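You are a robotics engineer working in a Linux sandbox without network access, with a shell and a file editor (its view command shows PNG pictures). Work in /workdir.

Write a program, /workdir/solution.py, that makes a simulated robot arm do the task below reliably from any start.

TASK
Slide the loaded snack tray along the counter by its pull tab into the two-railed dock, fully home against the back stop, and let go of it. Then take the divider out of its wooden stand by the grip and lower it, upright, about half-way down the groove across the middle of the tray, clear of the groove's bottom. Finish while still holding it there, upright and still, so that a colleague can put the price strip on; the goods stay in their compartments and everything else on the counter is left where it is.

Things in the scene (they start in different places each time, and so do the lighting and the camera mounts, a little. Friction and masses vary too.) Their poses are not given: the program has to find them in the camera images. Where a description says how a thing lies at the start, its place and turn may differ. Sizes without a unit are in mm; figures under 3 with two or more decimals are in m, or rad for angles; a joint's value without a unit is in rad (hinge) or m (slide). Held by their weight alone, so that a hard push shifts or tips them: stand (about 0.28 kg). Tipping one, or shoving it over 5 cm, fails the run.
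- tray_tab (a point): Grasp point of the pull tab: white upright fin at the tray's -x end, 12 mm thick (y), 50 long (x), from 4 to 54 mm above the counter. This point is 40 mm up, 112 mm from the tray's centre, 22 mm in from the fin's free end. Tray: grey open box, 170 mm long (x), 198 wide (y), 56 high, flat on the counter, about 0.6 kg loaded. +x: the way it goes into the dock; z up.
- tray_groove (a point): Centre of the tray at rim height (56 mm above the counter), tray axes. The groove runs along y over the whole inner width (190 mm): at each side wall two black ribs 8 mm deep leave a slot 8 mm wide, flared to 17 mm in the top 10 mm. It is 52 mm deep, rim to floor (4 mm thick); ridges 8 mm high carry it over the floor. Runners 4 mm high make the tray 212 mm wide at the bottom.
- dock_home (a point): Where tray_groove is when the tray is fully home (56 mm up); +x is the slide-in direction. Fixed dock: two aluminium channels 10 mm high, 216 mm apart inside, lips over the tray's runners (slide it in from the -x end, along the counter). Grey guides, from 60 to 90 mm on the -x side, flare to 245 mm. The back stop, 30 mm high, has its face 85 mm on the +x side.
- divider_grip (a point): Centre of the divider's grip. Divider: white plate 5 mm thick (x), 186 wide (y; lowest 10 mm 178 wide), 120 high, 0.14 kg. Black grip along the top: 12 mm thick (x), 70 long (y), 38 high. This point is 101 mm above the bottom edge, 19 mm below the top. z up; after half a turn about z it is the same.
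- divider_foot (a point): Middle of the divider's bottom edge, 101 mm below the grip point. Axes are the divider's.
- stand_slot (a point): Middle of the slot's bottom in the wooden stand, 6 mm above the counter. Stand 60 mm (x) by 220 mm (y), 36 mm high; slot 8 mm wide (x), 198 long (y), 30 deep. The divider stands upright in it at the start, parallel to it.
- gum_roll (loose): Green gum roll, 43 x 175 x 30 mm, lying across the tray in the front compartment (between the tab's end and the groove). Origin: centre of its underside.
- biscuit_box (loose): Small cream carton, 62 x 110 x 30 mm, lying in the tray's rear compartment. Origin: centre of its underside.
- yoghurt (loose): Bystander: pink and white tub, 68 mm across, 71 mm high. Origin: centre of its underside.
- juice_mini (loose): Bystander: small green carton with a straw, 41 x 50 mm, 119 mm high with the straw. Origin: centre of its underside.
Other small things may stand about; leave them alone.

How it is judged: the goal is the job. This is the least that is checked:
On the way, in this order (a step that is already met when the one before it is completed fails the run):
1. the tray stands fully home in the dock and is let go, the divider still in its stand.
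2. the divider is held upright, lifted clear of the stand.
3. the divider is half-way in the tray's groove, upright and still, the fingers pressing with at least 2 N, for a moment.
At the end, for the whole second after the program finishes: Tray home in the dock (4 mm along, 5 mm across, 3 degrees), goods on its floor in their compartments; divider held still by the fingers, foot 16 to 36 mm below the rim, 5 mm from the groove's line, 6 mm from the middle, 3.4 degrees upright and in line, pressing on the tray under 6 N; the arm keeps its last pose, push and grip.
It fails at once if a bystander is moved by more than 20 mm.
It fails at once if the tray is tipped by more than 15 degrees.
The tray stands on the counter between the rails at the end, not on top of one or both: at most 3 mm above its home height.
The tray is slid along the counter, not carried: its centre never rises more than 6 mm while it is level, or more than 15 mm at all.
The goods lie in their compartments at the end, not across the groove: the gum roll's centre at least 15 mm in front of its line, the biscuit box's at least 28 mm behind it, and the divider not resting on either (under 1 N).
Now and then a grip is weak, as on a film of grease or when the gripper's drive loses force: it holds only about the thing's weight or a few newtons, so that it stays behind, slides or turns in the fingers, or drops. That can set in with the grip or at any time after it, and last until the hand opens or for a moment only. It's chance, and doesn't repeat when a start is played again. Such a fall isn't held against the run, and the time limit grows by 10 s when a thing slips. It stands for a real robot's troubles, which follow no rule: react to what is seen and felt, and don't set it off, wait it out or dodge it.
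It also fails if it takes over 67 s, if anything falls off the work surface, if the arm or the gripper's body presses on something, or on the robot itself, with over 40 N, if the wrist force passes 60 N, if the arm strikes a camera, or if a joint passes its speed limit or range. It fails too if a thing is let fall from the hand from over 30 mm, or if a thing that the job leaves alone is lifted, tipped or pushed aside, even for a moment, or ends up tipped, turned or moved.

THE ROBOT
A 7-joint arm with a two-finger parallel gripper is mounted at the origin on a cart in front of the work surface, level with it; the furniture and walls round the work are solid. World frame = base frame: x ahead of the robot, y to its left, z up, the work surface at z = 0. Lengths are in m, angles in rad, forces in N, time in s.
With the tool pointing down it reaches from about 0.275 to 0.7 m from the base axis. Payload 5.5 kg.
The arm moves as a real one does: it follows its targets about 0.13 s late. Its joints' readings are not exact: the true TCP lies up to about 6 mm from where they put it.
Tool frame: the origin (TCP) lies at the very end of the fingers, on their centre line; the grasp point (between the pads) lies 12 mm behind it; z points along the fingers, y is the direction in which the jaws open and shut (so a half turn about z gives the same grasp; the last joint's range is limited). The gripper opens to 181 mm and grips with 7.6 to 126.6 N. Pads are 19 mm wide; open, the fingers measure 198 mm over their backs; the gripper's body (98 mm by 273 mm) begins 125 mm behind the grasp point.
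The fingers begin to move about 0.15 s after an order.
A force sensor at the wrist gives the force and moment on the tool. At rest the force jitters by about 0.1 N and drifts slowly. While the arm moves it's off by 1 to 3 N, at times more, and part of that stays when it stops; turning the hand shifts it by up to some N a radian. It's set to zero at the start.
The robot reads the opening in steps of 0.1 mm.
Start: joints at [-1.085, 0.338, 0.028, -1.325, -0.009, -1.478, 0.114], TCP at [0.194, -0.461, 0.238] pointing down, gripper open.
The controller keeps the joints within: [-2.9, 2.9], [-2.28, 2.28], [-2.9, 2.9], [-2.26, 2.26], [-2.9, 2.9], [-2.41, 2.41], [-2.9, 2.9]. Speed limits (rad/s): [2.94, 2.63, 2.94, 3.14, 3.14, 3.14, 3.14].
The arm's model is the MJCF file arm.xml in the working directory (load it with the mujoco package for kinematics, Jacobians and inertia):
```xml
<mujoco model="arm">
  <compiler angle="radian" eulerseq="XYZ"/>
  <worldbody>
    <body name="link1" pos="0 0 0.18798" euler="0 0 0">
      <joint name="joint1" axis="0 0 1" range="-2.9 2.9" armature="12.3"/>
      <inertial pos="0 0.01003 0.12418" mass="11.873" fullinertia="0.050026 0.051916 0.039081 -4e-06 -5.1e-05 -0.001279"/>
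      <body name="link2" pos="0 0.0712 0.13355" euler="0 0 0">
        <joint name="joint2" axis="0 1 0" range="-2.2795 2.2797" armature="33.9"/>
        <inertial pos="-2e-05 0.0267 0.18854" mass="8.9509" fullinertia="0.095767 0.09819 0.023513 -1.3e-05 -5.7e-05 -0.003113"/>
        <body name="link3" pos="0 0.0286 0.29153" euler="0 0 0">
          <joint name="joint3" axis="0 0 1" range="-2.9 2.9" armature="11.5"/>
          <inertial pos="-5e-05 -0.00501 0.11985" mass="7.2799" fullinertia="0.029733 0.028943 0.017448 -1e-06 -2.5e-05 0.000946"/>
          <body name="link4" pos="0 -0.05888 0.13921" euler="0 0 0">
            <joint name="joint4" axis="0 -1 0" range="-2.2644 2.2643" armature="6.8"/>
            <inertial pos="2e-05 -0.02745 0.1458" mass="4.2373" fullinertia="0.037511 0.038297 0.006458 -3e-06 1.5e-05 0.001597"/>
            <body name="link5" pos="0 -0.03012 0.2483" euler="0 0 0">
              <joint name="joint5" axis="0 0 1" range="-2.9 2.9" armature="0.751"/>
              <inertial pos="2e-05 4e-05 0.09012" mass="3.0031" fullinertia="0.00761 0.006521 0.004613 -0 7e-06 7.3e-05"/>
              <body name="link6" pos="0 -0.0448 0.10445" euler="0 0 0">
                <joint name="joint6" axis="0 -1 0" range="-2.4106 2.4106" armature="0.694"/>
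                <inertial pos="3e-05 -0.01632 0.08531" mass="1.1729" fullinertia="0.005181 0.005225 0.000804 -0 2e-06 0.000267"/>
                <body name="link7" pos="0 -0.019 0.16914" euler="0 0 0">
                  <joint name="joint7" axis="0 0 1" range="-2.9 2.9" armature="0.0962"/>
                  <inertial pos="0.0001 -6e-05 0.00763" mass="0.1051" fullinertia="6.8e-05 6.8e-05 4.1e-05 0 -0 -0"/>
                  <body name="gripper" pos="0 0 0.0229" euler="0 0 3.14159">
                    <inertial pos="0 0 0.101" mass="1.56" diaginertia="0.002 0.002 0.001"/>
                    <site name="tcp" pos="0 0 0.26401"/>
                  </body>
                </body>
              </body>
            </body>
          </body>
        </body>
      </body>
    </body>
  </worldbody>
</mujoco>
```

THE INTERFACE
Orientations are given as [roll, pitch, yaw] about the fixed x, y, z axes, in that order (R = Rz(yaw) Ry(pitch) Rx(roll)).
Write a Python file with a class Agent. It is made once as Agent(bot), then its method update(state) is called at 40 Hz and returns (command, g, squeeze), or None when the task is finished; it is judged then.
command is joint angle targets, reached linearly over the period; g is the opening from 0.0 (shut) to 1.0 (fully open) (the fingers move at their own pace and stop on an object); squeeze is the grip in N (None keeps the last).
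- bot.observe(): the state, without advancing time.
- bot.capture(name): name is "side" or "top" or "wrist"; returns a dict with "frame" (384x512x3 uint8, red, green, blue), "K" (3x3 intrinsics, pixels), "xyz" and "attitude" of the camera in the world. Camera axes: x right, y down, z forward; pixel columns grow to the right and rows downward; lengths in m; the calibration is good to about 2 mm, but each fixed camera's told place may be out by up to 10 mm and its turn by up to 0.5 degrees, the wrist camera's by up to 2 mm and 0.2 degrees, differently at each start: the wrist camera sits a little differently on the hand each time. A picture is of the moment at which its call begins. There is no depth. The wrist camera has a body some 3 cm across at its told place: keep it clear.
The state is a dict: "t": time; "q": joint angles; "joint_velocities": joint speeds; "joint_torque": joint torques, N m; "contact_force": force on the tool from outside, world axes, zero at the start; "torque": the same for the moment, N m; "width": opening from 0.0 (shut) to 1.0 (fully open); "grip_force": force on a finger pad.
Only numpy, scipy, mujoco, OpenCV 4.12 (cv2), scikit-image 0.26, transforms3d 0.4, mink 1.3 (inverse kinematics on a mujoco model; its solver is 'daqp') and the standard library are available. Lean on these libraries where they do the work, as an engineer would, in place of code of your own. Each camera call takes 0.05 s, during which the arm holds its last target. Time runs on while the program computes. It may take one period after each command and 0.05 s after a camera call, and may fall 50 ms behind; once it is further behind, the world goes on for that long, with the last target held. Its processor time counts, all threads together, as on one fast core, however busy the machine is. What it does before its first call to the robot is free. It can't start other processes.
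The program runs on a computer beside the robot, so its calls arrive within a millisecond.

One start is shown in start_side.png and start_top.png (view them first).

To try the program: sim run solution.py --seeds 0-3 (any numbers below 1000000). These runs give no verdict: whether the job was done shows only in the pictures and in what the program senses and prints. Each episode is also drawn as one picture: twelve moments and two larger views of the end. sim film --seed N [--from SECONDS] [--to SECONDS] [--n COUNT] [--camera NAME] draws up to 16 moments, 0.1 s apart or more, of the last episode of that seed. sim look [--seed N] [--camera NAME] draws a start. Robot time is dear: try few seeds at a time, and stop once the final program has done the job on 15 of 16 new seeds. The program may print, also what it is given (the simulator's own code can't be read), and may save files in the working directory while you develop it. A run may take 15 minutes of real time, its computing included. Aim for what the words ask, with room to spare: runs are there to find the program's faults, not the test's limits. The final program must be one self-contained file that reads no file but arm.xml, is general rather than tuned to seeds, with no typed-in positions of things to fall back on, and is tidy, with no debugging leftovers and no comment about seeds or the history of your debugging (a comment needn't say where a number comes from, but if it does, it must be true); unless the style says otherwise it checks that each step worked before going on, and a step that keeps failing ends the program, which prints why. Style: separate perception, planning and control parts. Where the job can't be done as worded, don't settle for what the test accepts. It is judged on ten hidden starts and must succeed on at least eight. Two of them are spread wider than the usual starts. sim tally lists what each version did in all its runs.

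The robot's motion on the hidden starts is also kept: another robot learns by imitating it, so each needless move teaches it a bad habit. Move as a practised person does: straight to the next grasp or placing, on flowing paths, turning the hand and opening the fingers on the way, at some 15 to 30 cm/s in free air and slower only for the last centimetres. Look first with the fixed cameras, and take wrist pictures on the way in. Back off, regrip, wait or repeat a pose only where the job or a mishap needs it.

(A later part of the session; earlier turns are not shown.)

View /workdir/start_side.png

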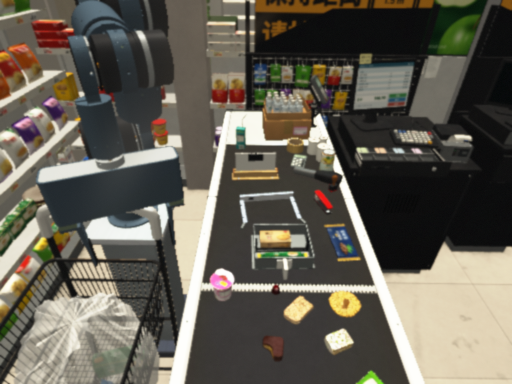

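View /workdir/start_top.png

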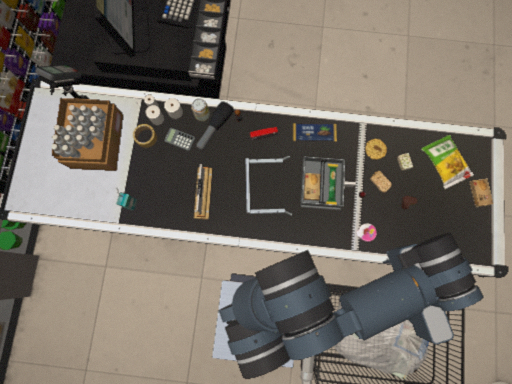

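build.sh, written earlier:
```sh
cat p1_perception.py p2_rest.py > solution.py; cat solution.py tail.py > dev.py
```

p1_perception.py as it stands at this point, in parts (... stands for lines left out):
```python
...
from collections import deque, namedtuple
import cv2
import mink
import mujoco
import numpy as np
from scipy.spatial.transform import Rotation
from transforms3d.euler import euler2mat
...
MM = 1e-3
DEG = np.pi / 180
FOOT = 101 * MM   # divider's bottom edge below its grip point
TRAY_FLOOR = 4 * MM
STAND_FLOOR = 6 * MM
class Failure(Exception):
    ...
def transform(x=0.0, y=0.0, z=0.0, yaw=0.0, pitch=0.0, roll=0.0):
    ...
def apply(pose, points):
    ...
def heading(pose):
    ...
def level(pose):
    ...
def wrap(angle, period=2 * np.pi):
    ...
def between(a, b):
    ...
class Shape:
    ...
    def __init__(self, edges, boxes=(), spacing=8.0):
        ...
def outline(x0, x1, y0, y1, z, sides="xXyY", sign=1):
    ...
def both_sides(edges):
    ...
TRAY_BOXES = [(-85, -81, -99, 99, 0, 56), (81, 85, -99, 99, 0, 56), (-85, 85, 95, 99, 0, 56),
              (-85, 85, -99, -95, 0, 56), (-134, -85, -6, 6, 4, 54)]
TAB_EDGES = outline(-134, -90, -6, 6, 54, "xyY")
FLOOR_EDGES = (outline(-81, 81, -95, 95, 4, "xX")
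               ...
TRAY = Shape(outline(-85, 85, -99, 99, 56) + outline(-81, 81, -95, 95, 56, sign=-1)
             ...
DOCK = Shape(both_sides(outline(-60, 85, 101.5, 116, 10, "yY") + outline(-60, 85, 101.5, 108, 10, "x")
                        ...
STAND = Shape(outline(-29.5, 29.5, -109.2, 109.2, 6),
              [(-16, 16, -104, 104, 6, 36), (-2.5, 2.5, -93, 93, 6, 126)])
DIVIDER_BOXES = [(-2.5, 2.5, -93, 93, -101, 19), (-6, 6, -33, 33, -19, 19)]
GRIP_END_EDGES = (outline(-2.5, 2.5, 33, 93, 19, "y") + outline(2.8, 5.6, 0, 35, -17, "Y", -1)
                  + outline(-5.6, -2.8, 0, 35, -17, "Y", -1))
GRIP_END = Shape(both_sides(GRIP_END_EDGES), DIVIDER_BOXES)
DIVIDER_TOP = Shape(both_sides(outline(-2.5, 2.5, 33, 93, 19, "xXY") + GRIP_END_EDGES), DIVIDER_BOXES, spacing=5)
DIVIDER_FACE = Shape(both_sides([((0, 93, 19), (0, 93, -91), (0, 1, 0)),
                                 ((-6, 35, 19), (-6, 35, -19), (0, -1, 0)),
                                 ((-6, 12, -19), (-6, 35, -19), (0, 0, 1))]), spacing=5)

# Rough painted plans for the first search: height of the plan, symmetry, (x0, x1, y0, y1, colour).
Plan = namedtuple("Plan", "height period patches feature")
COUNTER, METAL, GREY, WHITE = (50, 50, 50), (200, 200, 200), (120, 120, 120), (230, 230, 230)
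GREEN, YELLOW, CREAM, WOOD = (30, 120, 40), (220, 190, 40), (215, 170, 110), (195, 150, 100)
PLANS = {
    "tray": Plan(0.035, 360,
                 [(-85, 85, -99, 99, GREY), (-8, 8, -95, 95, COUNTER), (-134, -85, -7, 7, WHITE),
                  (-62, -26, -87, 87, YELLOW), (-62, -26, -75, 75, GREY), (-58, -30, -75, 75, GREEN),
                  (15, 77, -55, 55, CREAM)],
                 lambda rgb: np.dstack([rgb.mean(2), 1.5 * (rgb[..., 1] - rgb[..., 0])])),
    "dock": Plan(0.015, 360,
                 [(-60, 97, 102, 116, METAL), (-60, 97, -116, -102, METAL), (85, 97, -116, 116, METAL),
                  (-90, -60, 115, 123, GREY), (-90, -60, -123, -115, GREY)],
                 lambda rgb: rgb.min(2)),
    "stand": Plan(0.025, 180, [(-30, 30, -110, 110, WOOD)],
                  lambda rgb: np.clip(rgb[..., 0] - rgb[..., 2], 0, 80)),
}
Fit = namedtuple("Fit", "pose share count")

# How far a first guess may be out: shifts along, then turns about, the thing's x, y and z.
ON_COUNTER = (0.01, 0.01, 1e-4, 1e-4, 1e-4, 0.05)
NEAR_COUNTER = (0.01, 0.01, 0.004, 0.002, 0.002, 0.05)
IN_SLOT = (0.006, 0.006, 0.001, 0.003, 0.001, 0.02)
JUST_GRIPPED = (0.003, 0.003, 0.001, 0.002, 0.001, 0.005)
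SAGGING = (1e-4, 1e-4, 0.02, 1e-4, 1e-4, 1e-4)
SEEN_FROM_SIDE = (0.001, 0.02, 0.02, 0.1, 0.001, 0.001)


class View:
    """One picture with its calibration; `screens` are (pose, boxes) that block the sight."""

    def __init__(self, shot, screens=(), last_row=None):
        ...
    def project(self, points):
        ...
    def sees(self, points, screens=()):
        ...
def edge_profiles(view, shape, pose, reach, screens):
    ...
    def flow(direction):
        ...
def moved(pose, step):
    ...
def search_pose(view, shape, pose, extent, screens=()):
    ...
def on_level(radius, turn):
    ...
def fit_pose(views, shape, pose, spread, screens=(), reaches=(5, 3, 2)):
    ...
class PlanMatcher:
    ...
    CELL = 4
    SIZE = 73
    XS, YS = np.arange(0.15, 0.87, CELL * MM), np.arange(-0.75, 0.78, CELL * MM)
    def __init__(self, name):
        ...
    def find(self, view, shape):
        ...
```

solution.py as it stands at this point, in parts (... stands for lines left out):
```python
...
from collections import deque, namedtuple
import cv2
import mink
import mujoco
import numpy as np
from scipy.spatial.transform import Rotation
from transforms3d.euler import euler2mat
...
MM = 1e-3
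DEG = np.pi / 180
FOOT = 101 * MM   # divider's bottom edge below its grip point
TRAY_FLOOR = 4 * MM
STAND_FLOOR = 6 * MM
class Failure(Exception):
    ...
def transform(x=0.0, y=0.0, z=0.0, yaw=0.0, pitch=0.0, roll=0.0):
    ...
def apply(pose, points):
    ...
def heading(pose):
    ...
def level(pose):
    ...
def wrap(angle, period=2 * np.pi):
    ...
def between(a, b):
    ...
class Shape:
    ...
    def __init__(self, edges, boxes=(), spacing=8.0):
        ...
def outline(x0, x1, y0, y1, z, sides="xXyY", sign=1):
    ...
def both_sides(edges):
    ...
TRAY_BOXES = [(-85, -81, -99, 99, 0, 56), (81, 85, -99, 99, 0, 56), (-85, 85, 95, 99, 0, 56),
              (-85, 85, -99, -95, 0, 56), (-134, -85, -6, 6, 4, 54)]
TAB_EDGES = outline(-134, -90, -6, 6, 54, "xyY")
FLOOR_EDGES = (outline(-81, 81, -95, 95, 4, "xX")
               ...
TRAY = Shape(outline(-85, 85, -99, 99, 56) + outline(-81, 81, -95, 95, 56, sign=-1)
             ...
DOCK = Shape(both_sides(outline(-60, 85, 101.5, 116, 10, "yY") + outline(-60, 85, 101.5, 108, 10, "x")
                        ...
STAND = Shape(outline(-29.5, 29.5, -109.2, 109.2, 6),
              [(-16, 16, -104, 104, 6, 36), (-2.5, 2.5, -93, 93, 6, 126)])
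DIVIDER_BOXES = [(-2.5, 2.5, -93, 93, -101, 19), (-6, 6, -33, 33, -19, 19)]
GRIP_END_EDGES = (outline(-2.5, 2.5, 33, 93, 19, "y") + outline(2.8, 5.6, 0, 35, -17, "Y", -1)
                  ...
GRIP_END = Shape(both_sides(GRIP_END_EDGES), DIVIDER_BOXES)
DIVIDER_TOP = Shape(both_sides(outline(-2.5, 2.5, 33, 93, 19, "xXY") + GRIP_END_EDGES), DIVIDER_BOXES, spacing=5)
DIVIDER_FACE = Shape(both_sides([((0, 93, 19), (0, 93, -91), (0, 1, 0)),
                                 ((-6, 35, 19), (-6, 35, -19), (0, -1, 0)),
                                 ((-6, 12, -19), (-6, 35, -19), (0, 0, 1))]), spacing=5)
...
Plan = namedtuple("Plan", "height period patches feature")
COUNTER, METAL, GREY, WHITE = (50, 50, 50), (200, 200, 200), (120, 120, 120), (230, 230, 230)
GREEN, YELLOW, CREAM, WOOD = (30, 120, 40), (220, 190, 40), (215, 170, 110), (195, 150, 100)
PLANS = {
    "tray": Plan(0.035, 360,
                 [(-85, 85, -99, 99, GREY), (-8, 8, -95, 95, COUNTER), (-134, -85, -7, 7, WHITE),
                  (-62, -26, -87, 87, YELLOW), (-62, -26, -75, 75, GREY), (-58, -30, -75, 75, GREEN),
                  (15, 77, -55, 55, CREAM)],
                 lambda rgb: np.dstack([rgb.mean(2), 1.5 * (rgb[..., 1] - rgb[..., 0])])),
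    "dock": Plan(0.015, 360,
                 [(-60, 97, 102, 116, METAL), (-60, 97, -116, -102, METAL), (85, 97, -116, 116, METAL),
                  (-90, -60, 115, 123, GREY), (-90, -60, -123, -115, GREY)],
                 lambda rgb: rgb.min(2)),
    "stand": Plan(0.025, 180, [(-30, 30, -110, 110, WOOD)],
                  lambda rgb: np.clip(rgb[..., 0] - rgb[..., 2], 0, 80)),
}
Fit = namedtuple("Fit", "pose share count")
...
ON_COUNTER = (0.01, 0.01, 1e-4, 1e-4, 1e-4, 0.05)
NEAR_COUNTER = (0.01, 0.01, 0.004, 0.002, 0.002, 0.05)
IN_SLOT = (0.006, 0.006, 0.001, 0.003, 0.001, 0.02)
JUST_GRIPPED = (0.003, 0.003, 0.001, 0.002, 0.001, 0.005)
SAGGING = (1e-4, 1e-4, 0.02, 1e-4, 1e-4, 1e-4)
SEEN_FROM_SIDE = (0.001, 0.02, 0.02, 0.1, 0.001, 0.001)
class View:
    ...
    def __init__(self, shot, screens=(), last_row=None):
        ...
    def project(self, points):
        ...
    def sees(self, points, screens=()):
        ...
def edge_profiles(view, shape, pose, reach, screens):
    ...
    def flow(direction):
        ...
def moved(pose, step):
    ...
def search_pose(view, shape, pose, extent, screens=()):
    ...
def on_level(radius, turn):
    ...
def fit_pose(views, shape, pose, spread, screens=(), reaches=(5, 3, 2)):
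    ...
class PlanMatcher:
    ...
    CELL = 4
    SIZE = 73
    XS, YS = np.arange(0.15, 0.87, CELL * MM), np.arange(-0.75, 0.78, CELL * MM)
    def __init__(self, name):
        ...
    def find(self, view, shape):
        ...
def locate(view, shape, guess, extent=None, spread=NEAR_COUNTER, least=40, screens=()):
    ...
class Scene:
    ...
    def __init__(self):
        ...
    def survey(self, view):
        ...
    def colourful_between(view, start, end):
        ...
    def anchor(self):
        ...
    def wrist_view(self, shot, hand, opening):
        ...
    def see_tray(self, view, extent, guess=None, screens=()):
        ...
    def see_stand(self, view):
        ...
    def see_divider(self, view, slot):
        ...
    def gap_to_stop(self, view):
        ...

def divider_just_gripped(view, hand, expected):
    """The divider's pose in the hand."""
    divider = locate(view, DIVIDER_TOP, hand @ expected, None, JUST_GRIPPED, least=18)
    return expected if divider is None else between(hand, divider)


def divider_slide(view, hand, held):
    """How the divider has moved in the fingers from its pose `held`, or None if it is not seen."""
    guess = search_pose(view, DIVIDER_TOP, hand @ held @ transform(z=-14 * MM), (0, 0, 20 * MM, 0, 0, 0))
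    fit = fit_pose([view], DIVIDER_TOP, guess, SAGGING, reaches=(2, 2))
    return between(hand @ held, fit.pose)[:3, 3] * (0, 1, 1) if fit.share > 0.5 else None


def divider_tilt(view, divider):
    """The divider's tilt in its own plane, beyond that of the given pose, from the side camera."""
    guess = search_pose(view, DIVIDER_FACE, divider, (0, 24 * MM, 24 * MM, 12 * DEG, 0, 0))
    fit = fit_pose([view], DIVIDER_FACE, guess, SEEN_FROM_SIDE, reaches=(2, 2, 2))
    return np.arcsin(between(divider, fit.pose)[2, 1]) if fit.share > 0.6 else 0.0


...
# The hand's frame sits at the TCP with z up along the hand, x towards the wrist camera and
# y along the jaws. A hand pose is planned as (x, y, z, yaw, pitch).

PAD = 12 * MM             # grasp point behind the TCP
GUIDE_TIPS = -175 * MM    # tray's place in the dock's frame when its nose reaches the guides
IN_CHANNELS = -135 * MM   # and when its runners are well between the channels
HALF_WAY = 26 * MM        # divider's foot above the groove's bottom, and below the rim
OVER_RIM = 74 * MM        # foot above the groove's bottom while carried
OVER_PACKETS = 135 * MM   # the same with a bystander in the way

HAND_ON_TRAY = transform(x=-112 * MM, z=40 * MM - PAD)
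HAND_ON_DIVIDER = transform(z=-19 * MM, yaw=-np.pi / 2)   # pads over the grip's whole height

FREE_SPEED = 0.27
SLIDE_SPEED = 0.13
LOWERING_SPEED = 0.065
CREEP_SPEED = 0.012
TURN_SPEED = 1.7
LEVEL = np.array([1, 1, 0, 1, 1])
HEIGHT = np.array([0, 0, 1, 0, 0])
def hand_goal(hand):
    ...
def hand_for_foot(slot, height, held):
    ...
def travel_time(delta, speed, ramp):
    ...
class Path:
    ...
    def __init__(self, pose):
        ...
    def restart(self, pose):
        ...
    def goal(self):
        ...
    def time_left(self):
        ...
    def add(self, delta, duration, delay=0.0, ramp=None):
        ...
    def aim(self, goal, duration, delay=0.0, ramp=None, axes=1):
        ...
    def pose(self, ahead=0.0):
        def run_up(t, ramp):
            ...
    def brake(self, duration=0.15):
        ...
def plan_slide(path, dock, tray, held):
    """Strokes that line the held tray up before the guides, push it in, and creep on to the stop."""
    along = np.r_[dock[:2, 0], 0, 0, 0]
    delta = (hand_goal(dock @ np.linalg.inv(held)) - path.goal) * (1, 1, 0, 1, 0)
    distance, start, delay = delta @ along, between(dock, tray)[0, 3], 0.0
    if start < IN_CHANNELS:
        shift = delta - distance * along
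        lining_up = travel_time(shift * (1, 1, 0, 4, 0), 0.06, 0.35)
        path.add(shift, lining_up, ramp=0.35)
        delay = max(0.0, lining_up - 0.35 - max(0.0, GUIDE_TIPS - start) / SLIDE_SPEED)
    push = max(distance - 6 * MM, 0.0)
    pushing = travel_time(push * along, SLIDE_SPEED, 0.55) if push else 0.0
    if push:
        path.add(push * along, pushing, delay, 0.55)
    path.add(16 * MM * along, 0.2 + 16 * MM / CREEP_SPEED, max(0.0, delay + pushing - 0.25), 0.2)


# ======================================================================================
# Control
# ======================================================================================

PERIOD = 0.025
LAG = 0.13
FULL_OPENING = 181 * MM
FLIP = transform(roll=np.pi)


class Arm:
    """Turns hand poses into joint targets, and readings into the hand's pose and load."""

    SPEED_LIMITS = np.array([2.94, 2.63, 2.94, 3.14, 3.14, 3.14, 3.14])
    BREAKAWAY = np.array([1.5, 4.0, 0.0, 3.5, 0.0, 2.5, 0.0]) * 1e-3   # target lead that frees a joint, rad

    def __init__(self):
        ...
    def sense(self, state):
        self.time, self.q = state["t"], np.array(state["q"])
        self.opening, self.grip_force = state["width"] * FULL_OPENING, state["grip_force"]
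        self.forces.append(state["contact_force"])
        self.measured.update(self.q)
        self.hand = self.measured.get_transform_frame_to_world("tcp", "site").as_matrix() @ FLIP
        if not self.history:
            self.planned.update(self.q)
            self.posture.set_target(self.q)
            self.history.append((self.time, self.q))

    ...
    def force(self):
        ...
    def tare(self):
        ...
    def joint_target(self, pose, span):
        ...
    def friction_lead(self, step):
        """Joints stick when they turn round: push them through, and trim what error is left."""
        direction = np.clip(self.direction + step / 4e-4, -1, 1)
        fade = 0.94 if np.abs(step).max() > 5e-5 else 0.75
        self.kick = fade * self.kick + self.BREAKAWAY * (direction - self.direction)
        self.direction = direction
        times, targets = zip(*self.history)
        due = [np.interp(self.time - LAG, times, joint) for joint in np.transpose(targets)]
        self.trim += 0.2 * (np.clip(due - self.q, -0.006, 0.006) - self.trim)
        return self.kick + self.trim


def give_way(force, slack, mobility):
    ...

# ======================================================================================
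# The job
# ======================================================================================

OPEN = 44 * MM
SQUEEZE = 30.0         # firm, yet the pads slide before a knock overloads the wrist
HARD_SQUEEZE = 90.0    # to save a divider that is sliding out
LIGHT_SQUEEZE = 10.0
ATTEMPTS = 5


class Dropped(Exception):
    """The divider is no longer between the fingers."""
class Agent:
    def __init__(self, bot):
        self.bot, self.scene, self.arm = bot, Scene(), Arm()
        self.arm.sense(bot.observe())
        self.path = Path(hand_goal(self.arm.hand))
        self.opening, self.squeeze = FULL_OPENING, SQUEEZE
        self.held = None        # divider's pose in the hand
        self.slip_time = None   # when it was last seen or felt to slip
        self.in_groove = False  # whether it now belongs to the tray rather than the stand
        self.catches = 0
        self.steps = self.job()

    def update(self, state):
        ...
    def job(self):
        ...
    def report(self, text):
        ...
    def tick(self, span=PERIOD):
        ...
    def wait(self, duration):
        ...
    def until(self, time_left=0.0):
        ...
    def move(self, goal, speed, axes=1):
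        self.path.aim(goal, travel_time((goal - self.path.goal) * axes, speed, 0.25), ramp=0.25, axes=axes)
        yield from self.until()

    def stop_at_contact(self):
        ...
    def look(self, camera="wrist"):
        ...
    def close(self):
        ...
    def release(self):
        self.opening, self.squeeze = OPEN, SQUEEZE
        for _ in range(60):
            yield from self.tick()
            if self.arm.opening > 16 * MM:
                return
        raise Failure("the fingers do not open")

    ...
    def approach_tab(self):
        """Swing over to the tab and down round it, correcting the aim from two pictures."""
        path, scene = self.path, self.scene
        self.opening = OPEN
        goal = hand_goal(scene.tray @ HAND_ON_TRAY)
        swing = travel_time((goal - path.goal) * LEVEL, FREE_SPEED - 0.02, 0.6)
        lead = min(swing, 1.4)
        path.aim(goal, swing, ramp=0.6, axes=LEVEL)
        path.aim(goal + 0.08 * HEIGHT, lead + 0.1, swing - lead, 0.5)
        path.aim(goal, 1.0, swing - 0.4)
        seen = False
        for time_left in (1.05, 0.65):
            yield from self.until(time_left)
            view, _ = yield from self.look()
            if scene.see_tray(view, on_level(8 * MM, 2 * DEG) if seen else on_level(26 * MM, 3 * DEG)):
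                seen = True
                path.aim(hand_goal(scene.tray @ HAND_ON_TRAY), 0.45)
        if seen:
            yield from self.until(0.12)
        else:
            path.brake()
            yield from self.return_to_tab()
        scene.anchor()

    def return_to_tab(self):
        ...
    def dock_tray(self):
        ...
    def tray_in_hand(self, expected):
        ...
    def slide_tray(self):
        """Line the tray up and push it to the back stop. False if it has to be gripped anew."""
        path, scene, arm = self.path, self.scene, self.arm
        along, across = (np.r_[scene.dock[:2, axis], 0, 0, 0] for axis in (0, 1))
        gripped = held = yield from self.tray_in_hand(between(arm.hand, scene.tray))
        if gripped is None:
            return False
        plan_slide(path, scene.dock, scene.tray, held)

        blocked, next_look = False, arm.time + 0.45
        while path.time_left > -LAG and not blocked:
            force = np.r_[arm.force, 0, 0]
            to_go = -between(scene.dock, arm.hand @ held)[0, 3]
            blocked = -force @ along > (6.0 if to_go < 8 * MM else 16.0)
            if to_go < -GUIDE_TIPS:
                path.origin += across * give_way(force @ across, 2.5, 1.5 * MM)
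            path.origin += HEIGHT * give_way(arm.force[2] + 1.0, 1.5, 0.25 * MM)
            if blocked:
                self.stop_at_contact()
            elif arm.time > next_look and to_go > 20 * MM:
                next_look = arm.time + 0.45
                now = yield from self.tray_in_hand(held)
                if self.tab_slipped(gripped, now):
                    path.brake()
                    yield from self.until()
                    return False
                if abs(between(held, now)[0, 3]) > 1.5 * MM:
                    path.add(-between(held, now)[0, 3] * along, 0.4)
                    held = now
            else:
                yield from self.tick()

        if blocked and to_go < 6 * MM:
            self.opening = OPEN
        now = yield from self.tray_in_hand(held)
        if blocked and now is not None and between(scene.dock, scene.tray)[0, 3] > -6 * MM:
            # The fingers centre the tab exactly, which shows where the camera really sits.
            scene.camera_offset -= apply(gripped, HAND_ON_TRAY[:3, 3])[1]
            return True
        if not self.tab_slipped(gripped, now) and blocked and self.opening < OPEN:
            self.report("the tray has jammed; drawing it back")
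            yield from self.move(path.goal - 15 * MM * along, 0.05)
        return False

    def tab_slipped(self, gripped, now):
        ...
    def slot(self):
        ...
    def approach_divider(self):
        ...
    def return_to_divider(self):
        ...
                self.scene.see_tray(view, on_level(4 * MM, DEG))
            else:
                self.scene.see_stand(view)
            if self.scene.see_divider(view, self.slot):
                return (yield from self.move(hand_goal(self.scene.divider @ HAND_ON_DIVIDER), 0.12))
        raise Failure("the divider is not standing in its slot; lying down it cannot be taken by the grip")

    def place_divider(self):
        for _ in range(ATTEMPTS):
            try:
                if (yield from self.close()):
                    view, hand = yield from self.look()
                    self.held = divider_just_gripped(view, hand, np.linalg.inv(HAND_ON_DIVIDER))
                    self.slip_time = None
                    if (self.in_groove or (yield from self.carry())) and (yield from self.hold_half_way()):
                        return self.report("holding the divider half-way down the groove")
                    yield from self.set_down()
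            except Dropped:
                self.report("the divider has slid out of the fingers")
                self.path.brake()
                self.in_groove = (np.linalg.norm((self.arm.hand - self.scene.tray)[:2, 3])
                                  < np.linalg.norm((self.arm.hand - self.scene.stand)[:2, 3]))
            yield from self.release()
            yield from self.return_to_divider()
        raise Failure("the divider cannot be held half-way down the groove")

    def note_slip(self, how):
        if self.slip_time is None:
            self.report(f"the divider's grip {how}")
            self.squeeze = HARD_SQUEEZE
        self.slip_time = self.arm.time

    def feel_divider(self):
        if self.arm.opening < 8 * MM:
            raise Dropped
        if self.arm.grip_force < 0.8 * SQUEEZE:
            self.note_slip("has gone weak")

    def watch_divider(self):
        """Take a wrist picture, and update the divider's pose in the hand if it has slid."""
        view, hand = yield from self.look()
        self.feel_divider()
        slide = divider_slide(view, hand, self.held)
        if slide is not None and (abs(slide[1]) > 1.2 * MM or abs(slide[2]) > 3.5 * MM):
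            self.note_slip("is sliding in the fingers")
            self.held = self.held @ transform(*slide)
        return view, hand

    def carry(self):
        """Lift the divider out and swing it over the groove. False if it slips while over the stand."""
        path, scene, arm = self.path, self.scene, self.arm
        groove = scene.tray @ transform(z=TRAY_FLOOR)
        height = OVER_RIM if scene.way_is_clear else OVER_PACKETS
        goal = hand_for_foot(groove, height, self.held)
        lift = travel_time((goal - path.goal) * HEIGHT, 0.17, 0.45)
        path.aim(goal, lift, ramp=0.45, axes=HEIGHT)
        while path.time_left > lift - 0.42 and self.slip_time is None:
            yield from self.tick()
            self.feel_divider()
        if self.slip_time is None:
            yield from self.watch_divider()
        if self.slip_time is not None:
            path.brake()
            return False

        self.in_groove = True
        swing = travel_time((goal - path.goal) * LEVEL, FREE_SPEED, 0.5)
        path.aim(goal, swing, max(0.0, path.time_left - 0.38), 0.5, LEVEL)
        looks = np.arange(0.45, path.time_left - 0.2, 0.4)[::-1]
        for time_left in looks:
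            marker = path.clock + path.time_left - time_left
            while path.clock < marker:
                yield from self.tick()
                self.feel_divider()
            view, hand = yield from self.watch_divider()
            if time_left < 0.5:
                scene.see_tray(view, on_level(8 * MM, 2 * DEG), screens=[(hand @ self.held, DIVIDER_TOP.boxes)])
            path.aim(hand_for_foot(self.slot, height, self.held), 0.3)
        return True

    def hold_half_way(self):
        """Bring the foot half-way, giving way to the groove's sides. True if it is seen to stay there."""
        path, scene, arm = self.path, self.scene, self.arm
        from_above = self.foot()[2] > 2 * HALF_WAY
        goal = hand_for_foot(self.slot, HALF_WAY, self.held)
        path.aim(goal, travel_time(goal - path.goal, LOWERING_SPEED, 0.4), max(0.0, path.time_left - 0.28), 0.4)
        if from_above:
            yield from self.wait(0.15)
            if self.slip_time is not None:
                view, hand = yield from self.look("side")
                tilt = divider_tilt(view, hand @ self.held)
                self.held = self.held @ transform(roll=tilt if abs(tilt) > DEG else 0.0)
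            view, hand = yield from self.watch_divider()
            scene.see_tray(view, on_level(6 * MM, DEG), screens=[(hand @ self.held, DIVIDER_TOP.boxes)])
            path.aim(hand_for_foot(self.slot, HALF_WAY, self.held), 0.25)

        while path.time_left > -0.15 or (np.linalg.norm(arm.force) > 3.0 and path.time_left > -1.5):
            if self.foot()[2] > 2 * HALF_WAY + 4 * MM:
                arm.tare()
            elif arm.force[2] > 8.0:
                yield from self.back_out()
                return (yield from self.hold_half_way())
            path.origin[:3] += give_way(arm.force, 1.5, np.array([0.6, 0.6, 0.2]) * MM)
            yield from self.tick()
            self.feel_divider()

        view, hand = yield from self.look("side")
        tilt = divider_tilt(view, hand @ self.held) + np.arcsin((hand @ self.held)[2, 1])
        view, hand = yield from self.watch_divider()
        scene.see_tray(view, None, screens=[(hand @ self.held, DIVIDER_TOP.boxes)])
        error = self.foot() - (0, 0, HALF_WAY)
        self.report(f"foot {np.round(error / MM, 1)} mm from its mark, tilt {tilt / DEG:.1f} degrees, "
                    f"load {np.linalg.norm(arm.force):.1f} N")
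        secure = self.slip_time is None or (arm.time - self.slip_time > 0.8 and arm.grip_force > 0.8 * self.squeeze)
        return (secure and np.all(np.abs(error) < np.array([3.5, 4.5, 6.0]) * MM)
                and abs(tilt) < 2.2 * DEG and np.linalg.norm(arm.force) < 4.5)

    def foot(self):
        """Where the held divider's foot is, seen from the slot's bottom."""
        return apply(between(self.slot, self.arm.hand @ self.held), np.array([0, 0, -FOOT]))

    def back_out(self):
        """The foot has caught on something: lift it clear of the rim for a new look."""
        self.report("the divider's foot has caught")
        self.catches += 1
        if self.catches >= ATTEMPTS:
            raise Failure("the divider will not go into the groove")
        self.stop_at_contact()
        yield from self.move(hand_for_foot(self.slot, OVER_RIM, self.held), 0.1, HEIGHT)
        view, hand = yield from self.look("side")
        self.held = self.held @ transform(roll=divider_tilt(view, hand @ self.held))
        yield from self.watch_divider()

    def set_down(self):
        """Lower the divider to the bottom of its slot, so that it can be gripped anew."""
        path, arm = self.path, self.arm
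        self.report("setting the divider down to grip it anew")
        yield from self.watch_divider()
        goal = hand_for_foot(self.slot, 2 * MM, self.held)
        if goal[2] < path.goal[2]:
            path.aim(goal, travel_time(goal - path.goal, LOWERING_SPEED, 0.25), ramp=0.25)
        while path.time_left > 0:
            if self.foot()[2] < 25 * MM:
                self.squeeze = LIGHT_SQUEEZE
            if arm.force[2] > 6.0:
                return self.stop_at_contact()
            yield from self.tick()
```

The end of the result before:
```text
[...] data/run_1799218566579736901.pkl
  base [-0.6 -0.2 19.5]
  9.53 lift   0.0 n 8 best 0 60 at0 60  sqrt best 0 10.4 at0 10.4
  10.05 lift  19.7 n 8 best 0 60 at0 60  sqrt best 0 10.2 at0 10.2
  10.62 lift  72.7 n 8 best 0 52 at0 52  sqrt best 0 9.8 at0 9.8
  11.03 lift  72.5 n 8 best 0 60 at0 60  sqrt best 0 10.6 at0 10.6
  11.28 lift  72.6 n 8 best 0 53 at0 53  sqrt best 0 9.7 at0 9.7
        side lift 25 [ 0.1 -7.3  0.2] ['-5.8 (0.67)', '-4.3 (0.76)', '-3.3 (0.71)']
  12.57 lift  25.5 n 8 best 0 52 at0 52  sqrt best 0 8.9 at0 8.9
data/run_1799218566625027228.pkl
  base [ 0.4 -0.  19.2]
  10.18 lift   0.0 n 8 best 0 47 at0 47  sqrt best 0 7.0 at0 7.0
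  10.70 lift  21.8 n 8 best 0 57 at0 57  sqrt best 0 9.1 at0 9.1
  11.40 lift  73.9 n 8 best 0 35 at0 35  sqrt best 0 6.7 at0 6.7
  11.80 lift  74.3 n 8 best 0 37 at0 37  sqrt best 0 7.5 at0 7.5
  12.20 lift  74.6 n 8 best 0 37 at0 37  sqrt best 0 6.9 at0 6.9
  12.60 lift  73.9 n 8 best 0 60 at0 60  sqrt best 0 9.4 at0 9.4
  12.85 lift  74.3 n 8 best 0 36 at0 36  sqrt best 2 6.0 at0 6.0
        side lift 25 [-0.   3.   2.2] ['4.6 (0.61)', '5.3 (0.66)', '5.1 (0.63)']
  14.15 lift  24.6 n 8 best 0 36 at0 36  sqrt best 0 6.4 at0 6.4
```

```bash
cd /workdir; cat > t5.py <<'E'
import pickle,glob,sys
from solution import *
np.set_printoptions(precision=1,suppress=True,linewidth=200)
arm=Arm()
G=[((-6, 35, 19), (-6, 35, -19), (0, -1, 0)),((-6, 12, -19), (-6, 35, -19), (0, 0, 1))]
side=lambda lo:[((0,93,19),(0,93,lo),(0,1,0))]
top=[((2.5,38,19),(2.5,93,19),(0,0,1))];strip=[((-2.5,38,17),(-2.5,93,17),(0,0,-1))]
V=dict(a=G+side(-40),b=G+side(-40)+top,c=G+side(-40)+top+strip,d=G+side(-30)+top)
V={k:Shape(both_sides(e),spacing=5) for k,e in V.items()}
for f in sorted(glob.glob('data/run_*.pkl'))[1:]:
    d=pickle.load(open(f,'rb'));held=transform(z=.019,yaw=np.pi/2)
    for c in d['pics']:
        arm.sense(c['state']);hand=arm.hand
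        if c['name']!='side' or np.linalg.norm((hand-d['scene']['tray'])[:2,3])>.06: continue
        v=View(c);o=[]
        for k,S in V.items():
            r=[]
            for a in (0,-5,9):
                g=hand@held@transform(roll=a*DEG)
                p=search_pose(v,S,g,(0,.024,.024,12*DEG,0,0));fit=fit_pose([v],S,p,SEEN_FROM_SIDE,reaches=(2,2,2));r.append(fit.pose[2,1]/DEG)
            o.append('%s %5.1f %5.1f %5.1f (%.2f)'%(k,*r,fit.share))
        print('z %.0f'%(hand[2,3]*1e3),' | '.join(o))
E
python t5.py
```

```text
z 156 a  -0.3  -0.2  -0.5 (0.98) | b  -0.3  -0.3  -0.3 (0.96) | c  -0.4  -0.3  -0.4 (0.74) | d  -0.3  -0.3  -0.3 (0.96)
z 108 a   0.5   0.2   0.6 (0.90) | b  -0.5  -0.5  -0.5 (0.94) | c   1.8  -0.7  -0.7 (0.72) | d  -0.5  -0.5  -0.5 (0.99)
z 159 a  -0.4  -0.6   0.1 (1.00) | b  -0.6  -0.6  -0.5 (1.00) | c  -0.5  -0.5  -0.5 (0.77) | d  -0.5  -0.6  -0.5 (1.00)
z 101 a   0.3  -0.5   0.0 (0.88) | b  -0.3  -0.2  -0.3 (0.92) | c -10.5 -10.2   9.3 (0.51) | d  -0.3  -0.3  -0.3 (0.99)
z 111 a  -0.8  -1.4  -0.6 (0.98) | b   0.6  -1.0   0.5 (0.86) | c  -0.0  -0.3  -0.4 (0.81) | d  -1.0  -1.0   0.9 (0.84)
z 157 a  -0.1  -0.7   0.2 (0.86) | b  -1.4  -1.5  -1.4 (0.82) | c   0.1   0.2   0.7 (0.67) | d  -1.5  -1.6  -1.5 (0.81)
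z 110 a  -0.6  -0.2  -0.9 (0.98) | b   0.0  -0.1  -0.0 (0.96) | c   0.1   0.0  -0.1 (0.74) | d   0.3  -0.0  -0.0 (1.00)
z 111 a   0.1  -0.5   0.2 (0.90) | b  -0.8  -0.8  -0.8 (0.96) | c  -0.8  -1.1  -1.2 (0.67) | d  -0.8  -0.8  -0.8 (0.99)
z 108 a   0.8   1.0   0.9 (0.92) | b  -1.0  -1.1  -1.0 (0.92) | c  -4.0  -0.9  -1.0 (0.69) | d  -1.0  -1.0  -1.0 (0.97)
z 110 a  -1.2  -1.4  -1.4 (0.88) | b  -0.2  -0.4  -0.2 (0.93) | c  -2.7  -0.9  -0.7 (0.89) | d  -0.1  -0.3  -0.2 (0.91)
z 107 a   0.5  -0.1   1.0 (0.88) | b  -0.3  -0.3  -0.4 (0.93) | c   0.9  -1.0  -1.0 (0.71) | d  -0.3  -0.3  -0.4 (0.99)
```

```bash
cd /workdir; python - <<'E'
s=open('p1_perception.py').read()
s=s.replace("[((0, 93, 19), (0, 93, -91), (0, 1, 0)),","[((2.5, 38, 19), (2.5, 93, 19), (0, 0, 1)),\n                                 ((0, 93, 19), (0, 93, -35), (0, 1, 0)),")
s=s.replace("SAGGING = (1e-4, 1e-4, 0.02, 1e-4, 1e-4, 1e-4)\n","")
open('p1_perception.py','w').write(s)

s=open('p2_rest.py').read()
a=s.index('def divider_slide');b=s.index('def divider_tilt')
s=s[:a]+'''def divider_sag(view, divider):
    """How far the divider has slid down from the given pose; 0 unless the picture clearly says so.

    Only the grip's end is used: the white plate's own end is easily taken for a rail behind it.
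    """
    reach = 14
    contrast, jacobian = edge_profiles(view, GRIP_END, divider, reach, ())
    sags = np.arange(-8, 37) * MM
    votes = np.zeros(len(sags))
    for profile, rate in zip(np.sqrt(np.maximum(contrast, 0)), jacobian[:, 2]):
        votes += np.interp(reach - sags * rate, np.arange(len(profile)), profile) / len(contrast)
    sag = sags[votes.argmax()]
    return sag if abs(sag) > 3.5 * MM and votes.max() > max(4.0, 1.4 * np.interp(0, sags, votes)) else 0.0


'''+s[b:]
s=s.replace("if fit.share > 0.6 else 0.0","if fit.share > 0.75 else 0.0")

s=s.replace('''    BREAKAWAY = np.array([1.5, 4.0, 0.0, 3.5, 0.0, 2.5, 0.0]) * 1e-3   # target lead that frees a joint, rad
''','''    FRICTION = np.array([13.0, 34.0, 13.0, 20.0, 4.5, 4.5, 4.5])       # N m
    BREAKAWAY = np.array([2.0, 3.6, 0.0, 3.7, 0.0, 2.5, 0.0]) * 1e-3   # target lead that overcomes it, rad
''')
s=s.replace('''        self.measured.update(self.q)
''','''        self.measured.update(self.q)
        gravity = np.zeros(7)
        mujoco.mj_comVel(self.model, self.measured.data)
        mujoco.mj_rne(self.model, self.measured.data, 0, gravity)
        self.effort = np.clip((state["joint_torque"] - gravity) / self.FRICTION, -1, 1)
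''')
s=s.replace('''        direction = np.clip(self.direction + step / 4e-4, -1, 1)
''','''        self.direction += 0.3 * (np.abs(step) < 2e-5) * (self.effort - self.direction)
        direction = np.clip(self.direction + step / 4e-4, -1, 1)
''')
s=s.replace("give_way(arm.force[2] + 1.0, 1.5, 0.25 * MM)","give_way(arm.force[2] + 2.0, 1.5, 0.25 * MM)")
s=s.replace('''        self.path.aim(goal, travel_time((goal - self.path.goal) * axes, speed, 0.25), ramp=0.25, axes=axes)
        yield from self.until()
''','''        """Go to the goal, unless the hand is as good as there."""
        delta = (goal - self.path.goal) * axes
        if np.linalg.norm(delta[:3]) > 1.5 * MM or np.abs(delta[3:]).max() > 0.7 * DEG:
            self.path.add(delta, travel_time(delta, speed, 0.25), ramp=0.25)
        yield from self.until()
''')
s=s.replace('''        self.opening, self.squeeze = OPEN, SQUEEZE
        for _ in range(60)''','''        self.opening = OPEN
        for _ in range(60)''')
s=s.replace('''        if blocked and to_go < 6 * MM:
            self.opening = OPEN
''','').replace(" and blocked and self.opening < OPEN:"," and blocked:")
s=s.replace("HARD_SQUEEZE = 90.0 ","HARD_SQUEEZE = 80.0 ")
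s=s.replace('''        self.held = None        # divider's pose in the hand
        self.slip_time = None   # when it was last seen or felt to slip
        self.in_groove = False  # whether it now belongs to the tray rather than the stand
        self.catches = 0
''','''        self.held = None          # divider's pose in the hand
        self.felt_weak = False    # its grip has lost force at some time
        self.has_slid = False     # it has moved in the fingers
        self.in_groove = False    # it has left the stand for the tray
''')
a=s.index('    def place_divider')
s=s[:a]+'''    def place_divider(self):
        for _ in range(ATTEMPTS):
            try:
                if (yield from self.close()):
                    if (yield from self.bring_half_way()):
                        return self.report("holding the divider half-way down the groove")
                    yield from self.set_down()
            except Dropped:
                self.report("the divider has slid out of the fingers")
                self.path.brake()
                to_tray, to_stand = (np.linalg.norm((self.arm.hand - seat)[:2, 3])
                                     for seat in (self.scene.tray, self.scene.stand))
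                self.in_groove = to_tray < to_stand
            yield from self.release()
            yield from self.return_to_divider()
        raise Failure("the divider cannot be held half-way down the groove")

    def bring_half_way(self):
        """Take the gripped divider from its slot to its mark. False if it must be gripped anew."""
        view, hand = yield from self.look()
        self.held = divider_just_gripped(view, hand, np.linalg.inv(HAND_ON_DIVIDER))
        self.felt_weak = self.has_slid = False
        if self.in_groove:
            self.path.aim(hand_for_foot(self.slot, HALF_WAY, self.held), 0.7)
        elif (yield from self.start_lift()):
            yield from self.carry()
            yield from self.enter_groove()
        else:
            return False
        return not self.has_slid and (yield from self.settle_half_way())

    def foot(self):
        """Where the held divider's foot is, seen from the slot's bottom."""
        return apply(between(self.slot, self.arm.hand @ self.held), np.array([0, 0, -FOOT]))

    def feel_divider(self):
        if self.arm.opening < 8 * MM:
            raise Dropped
        if self.arm.grip_force < 0.8 * SQUEEZE and not self.felt_weak:
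            self.report("the grip on the divider has gone weak")
            self.felt_weak, self.squeeze = True, HARD_SQUEEZE

    def tick_holding(self):
        yield from self.tick()
        self.feel_divider()

    def watch_divider(self, tray_extent=None):
        """Check from a wrist picture that the divider has not slid, and look for the tray if asked."""
        view, hand = yield from self.look()
        self.feel_divider()
        sag = divider_sag(view, hand @ self.held)
        if sag:
            self.report(f"the divider has slid {sag / MM:.0f} mm in the fingers")
            self.has_slid, self.squeeze = True, HARD_SQUEEZE
            self.held = self.held @ transform(z=-sag)
        if tray_extent:
            self.scene.see_tray(view, tray_extent, screens=[(hand @ self.held, DIVIDER_TOP.boxes)])

    def see_tilt(self):
        """Update how the divider is turned in the fingers from a side picture."""
        view, hand = yield from self.look("side")
        tilt = divider_tilt(view, hand @ self.held)
        if abs(tilt) > 2.3 * DEG:
            self.report(f"the divider has turned {tilt / DEG:.0f} degrees in the fingers")
            self.has_slid = True
            self.held = self.held @ transform(roll=tilt)

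    def start_lift(self):
        """Begin to draw the divider out. False if it does not follow, its foot still in the stand."""
        self.path.add(30 * MM * HEIGHT, 0.7, ramp=0.3)
        while self.path.time_left > 0.4 and not self.felt_weak:
            yield from self.tick_holding()
        if not self.felt_weak:
            yield from self.watch_divider()
        if self.felt_weak or self.has_slid:
            self.stop_at_contact()
            return False
        return True

    def carry(self):
        """Lift the divider clear and swing it over the groove, watching it on the way."""
        path = self.path
        self.in_groove = True
        height = OVER_RIM if self.scene.way_is_clear else OVER_PACKETS
        goal = hand_for_foot(self.slot, height, self.held)
        lift = travel_time((goal - path.goal) * HEIGHT, 0.2, 0.3)
        swing = travel_time((goal - path.goal) * LEVEL, FREE_SPEED, 0.5)
        path.aim(goal, lift, ramp=0.3, axes=HEIGHT)
        path.aim(goal, swing, lift - 0.35, 0.5, LEVEL)
        for time_left in np.arange(0.45, path.time_left - 0.2, 0.4)[::-1]:
            moment = path.clock + path.time_left - time_left
            while path.clock < moment:
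                yield from self.tick_holding()
            yield from self.watch_divider(on_level(8 * MM, 2 * DEG) if time_left < 0.5 else None)
            path.aim(hand_for_foot(self.slot, height, self.held), 0.3)

    def enter_groove(self):
        """Lower the foot past the groove's flare; where it catches, lift it and aim again."""
        path, arm = self.path, self.arm
        for attempt in range(ATTEMPTS):
            doubtful = self.felt_weak or self.has_slid or attempt > 0
            goal = hand_for_foot(self.slot, HALF_WAY, self.held)
            lowering = travel_time(goal - path.goal, LOWERING_SPEED / (2 if doubtful else 1), 0.4)
            path.aim(goal, lowering, max(0.0, path.time_left - 0.28), 0.4)
            yield from self.wait(0.15)
            if doubtful:
                yield from self.see_tilt()
            yield from self.watch_divider(on_level(6 * MM, DEG))
            path.aim(hand_for_foot(self.slot, HALF_WAY, self.held), 0.25)
            while arm.force[2] < 7.0 or self.foot()[2] > ABOVE_FLARE:
                if self.foot()[2] < HALF_WAY + 10 * MM or path.time_left < -LAG:
                    return
                if self.foot()[2] > ABOVE_FLARE:
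                    arm.tare()
                path.origin[:2] += give_way(arm.force[:2], 1.5, 0.6 * MM)
                yield from self.tick_holding()
            self.report("the divider's foot has caught; lifting it")
            self.stop_at_contact()
            yield from self.move(hand_for_foot(self.slot, OVER_RIM, self.held), 0.1, HEIGHT)
        raise Failure("the divider will not go into the groove")

    def settle_half_way(self):
        """Come to rest, giving way to the groove's sides. True if the divider hangs as it should."""
        path, arm = self.path, self.arm
        while path.time_left > -0.15 or (np.linalg.norm(arm.force) > 3.5 and path.time_left > -1.5):
            path.origin[:3] += give_way(arm.force, 2.0, np.array([0.6, 0.6, 0.2]) * MM)
            yield from self.tick_holding()
        yield from self.see_tilt()
        yield from self.watch_divider(on_level(2 * MM, DEG))
        error, load = self.foot() - (0, 0, HALF_WAY), np.linalg.norm(arm.force)
        self.report(f"the foot is {np.round(error / MM, 1)} mm from its mark, under {load:.1f} N")
        firm = not self.has_slid and arm.grip_force > 0.8 * self.squeeze
        return firm and load < 4.5 and np.all(np.abs(error) < np.array([3.5, 4.5, 6.0]) * MM)

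    def set_down(self):
        """Lower the divider to the bottom of its slot, gripping so lightly that it cannot be forced."""
        path, arm = self.path, self.arm
        self.report("setting the divider down to grip it anew")
        self.squeeze = LIGHT_SQUEEZE
        drop = min(0.0, (hand_for_foot(self.slot, 1 * MM, self.held) - path.goal)[2]) * HEIGHT
        if drop[2] < -2 * MM:
            path.add(drop, travel_time(drop, LOWERING_SPEED, 0.25), max(0.0, path.time_left - 0.3), 0.25)
        while path.time_left > 0.05:
            if arm.force[2] > 6.0:
                return self.stop_at_contact()
            yield from self.tick()
'''
s=s.replace("OVER_RIM = 74","ABOVE_FLARE = 56 * MM     # foot above the groove's bottom where it can touch nothing yet\nOVER_RIM = 74")
open('p2_rest.py','w').write(s)
E
sh build.sh; python - <<'E'
from solution import *
import pickle,glob
np.set_printoptions(precision=2,suppress=True)
a=Arm();L=pickle.load(open('data/run_1799218566458738860.pkl','rb'))['log']
a.sense(L[0][0]);print(a.effort);a.sense(L[150][0]);print(a.effort)
E
sim run dev.py --seeds 6-11
```

```text
[-0.    0.01  0.    0.44  0.    0.    0.  ]
[ 1.   -1.   -0.13 -1.   -1.    0.96  0.22]
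seed 6: ran (16.91 s, 0.33 s of it while the program computed)
  peaks (forces smoothed over 0.04 s; joint_speed as a share of its limit): {'wrist_N': 22.56, 'joint_speed': 0.54}
  printed:
      6.6 s: the tray is home and let go
     13.2 s: the divider has turned 6 degrees in the fingers
     13.3 s: the divider has slid 24 mm in the fingers
     13.3 s: the foot is [  0.2  13.4 -23.3] mm from its mark, under 0.8 N
     13.3 s: setting the divider down to grip it anew
     15.6 s: the foot is [1.1 0.3 0.1] mm from its mark, under 1.8 N
     15.6 s: holding the divider half-way down the groove
    data/run_1799218802133432942.pkl
seed 7: ran (14.33 s, 0.33 s of it while the program computed)
  peaks (forces smoothed over 0.04 s; joint_speed as a share of its limit): {'wrist_N': 16.28, 'joint_speed': 0.48}
  printed:
      6.7 s: the tray is home and let go
     13.0 s: the foot is [-0.2 -0.1 -0.3] mm from its mark, under 0.5 N
     13.0 s: holding the divider half-way down the groove
    data/run_1799218802181090113.pkl
seed 8: ran (15.32 s, 0.33 s of it while the program computed)
  peaks (forces smoothed over 0.04 s; joint_speed as a share of its limit): {'wrist_N': 12.8, 'joint_speed': 0.49}
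  printed:
      6.8 s: the tray is home and let go
     14.0 s: the foot is [-1.7 -0.3 -0.4] mm from its mark, under 1.9 N
     14.0 s: holding the divider half-way down the groove
    data/run_1799218802137476088.pkl
seed 9: ran (15.6 s, 0.33 s of it while the program computed)
  peaks (forces smoothed over 0.04 s; joint_speed as a share of its limit): {'wrist_N': 22.67, 'joint_speed': 0.46}
  printed:
      6.5 s: the tray is home and let go
     14.3 s: the foot is [-0.8 -0.5 -0.7] mm from its mark, under 1.1 N
     14.3 s: holding the divider half-way down the groove
    data/run_1799218802168239114.pkl
seed 10: ran (14.09 s, 0.32 s of it while the program computed)
  peaks (forces smoothed over 0.04 s; joint_speed as a share of its limit): {'wrist_N': 19.99, 'joint_speed': 0.54}
  printed:
      6.6 s: the tray is home and let go
     12.8 s: the foot is [-0.6 -0.6  0.2] mm from its mark, under 0.5 N
     12.8 s: holding the divider half-way down the groove
    data/run_1799218817116800609.pkl
seed 11: ran (22.88 s, 0.33 s of it while the program computed)
  peaks (forces smoothed over 0.04 s; joint_speed as a share of its limit): {'wrist_N': 24.58, 'joint_speed': 0.44}
  printed:
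      6.5 s: the tray is home and let go
     13.6 s: the divider's foot has caught; lifting it
     14.5 s: the divider has turned -5 degrees in the fingers
     15.7 s: setting the divider down to grip it anew
     17.7 s: the grip on the divider has gone weak
     18.7 s: the foot is [0.8 0.3 0.5] mm from its mark, under 2.1 N
     18.7 s: setting the divider down to grip it anew
     21.6 s: the foot is [ 0.5 -0.3  0.9] mm from its mark, under 1.7 N
     21.6 s: holding the divider half-way down the groove
    data/run_1799218820572319208.pkl
seed 6 drawn, picture: /workdir/pics/film_27_6.png
seed 7 drawn, picture: /workdir/pics/film_27_7.png
seed 8 drawn, picture: /workdir/pics/film_27_8.png
seed 9 drawn, picture: /workdir/pics/film_27_9.png
seed 10 drawn, picture: /workdir/pics/film_27_10.png
seed 11 drawn, picture: /workdir/pics/film_27_11.png
6 run
```

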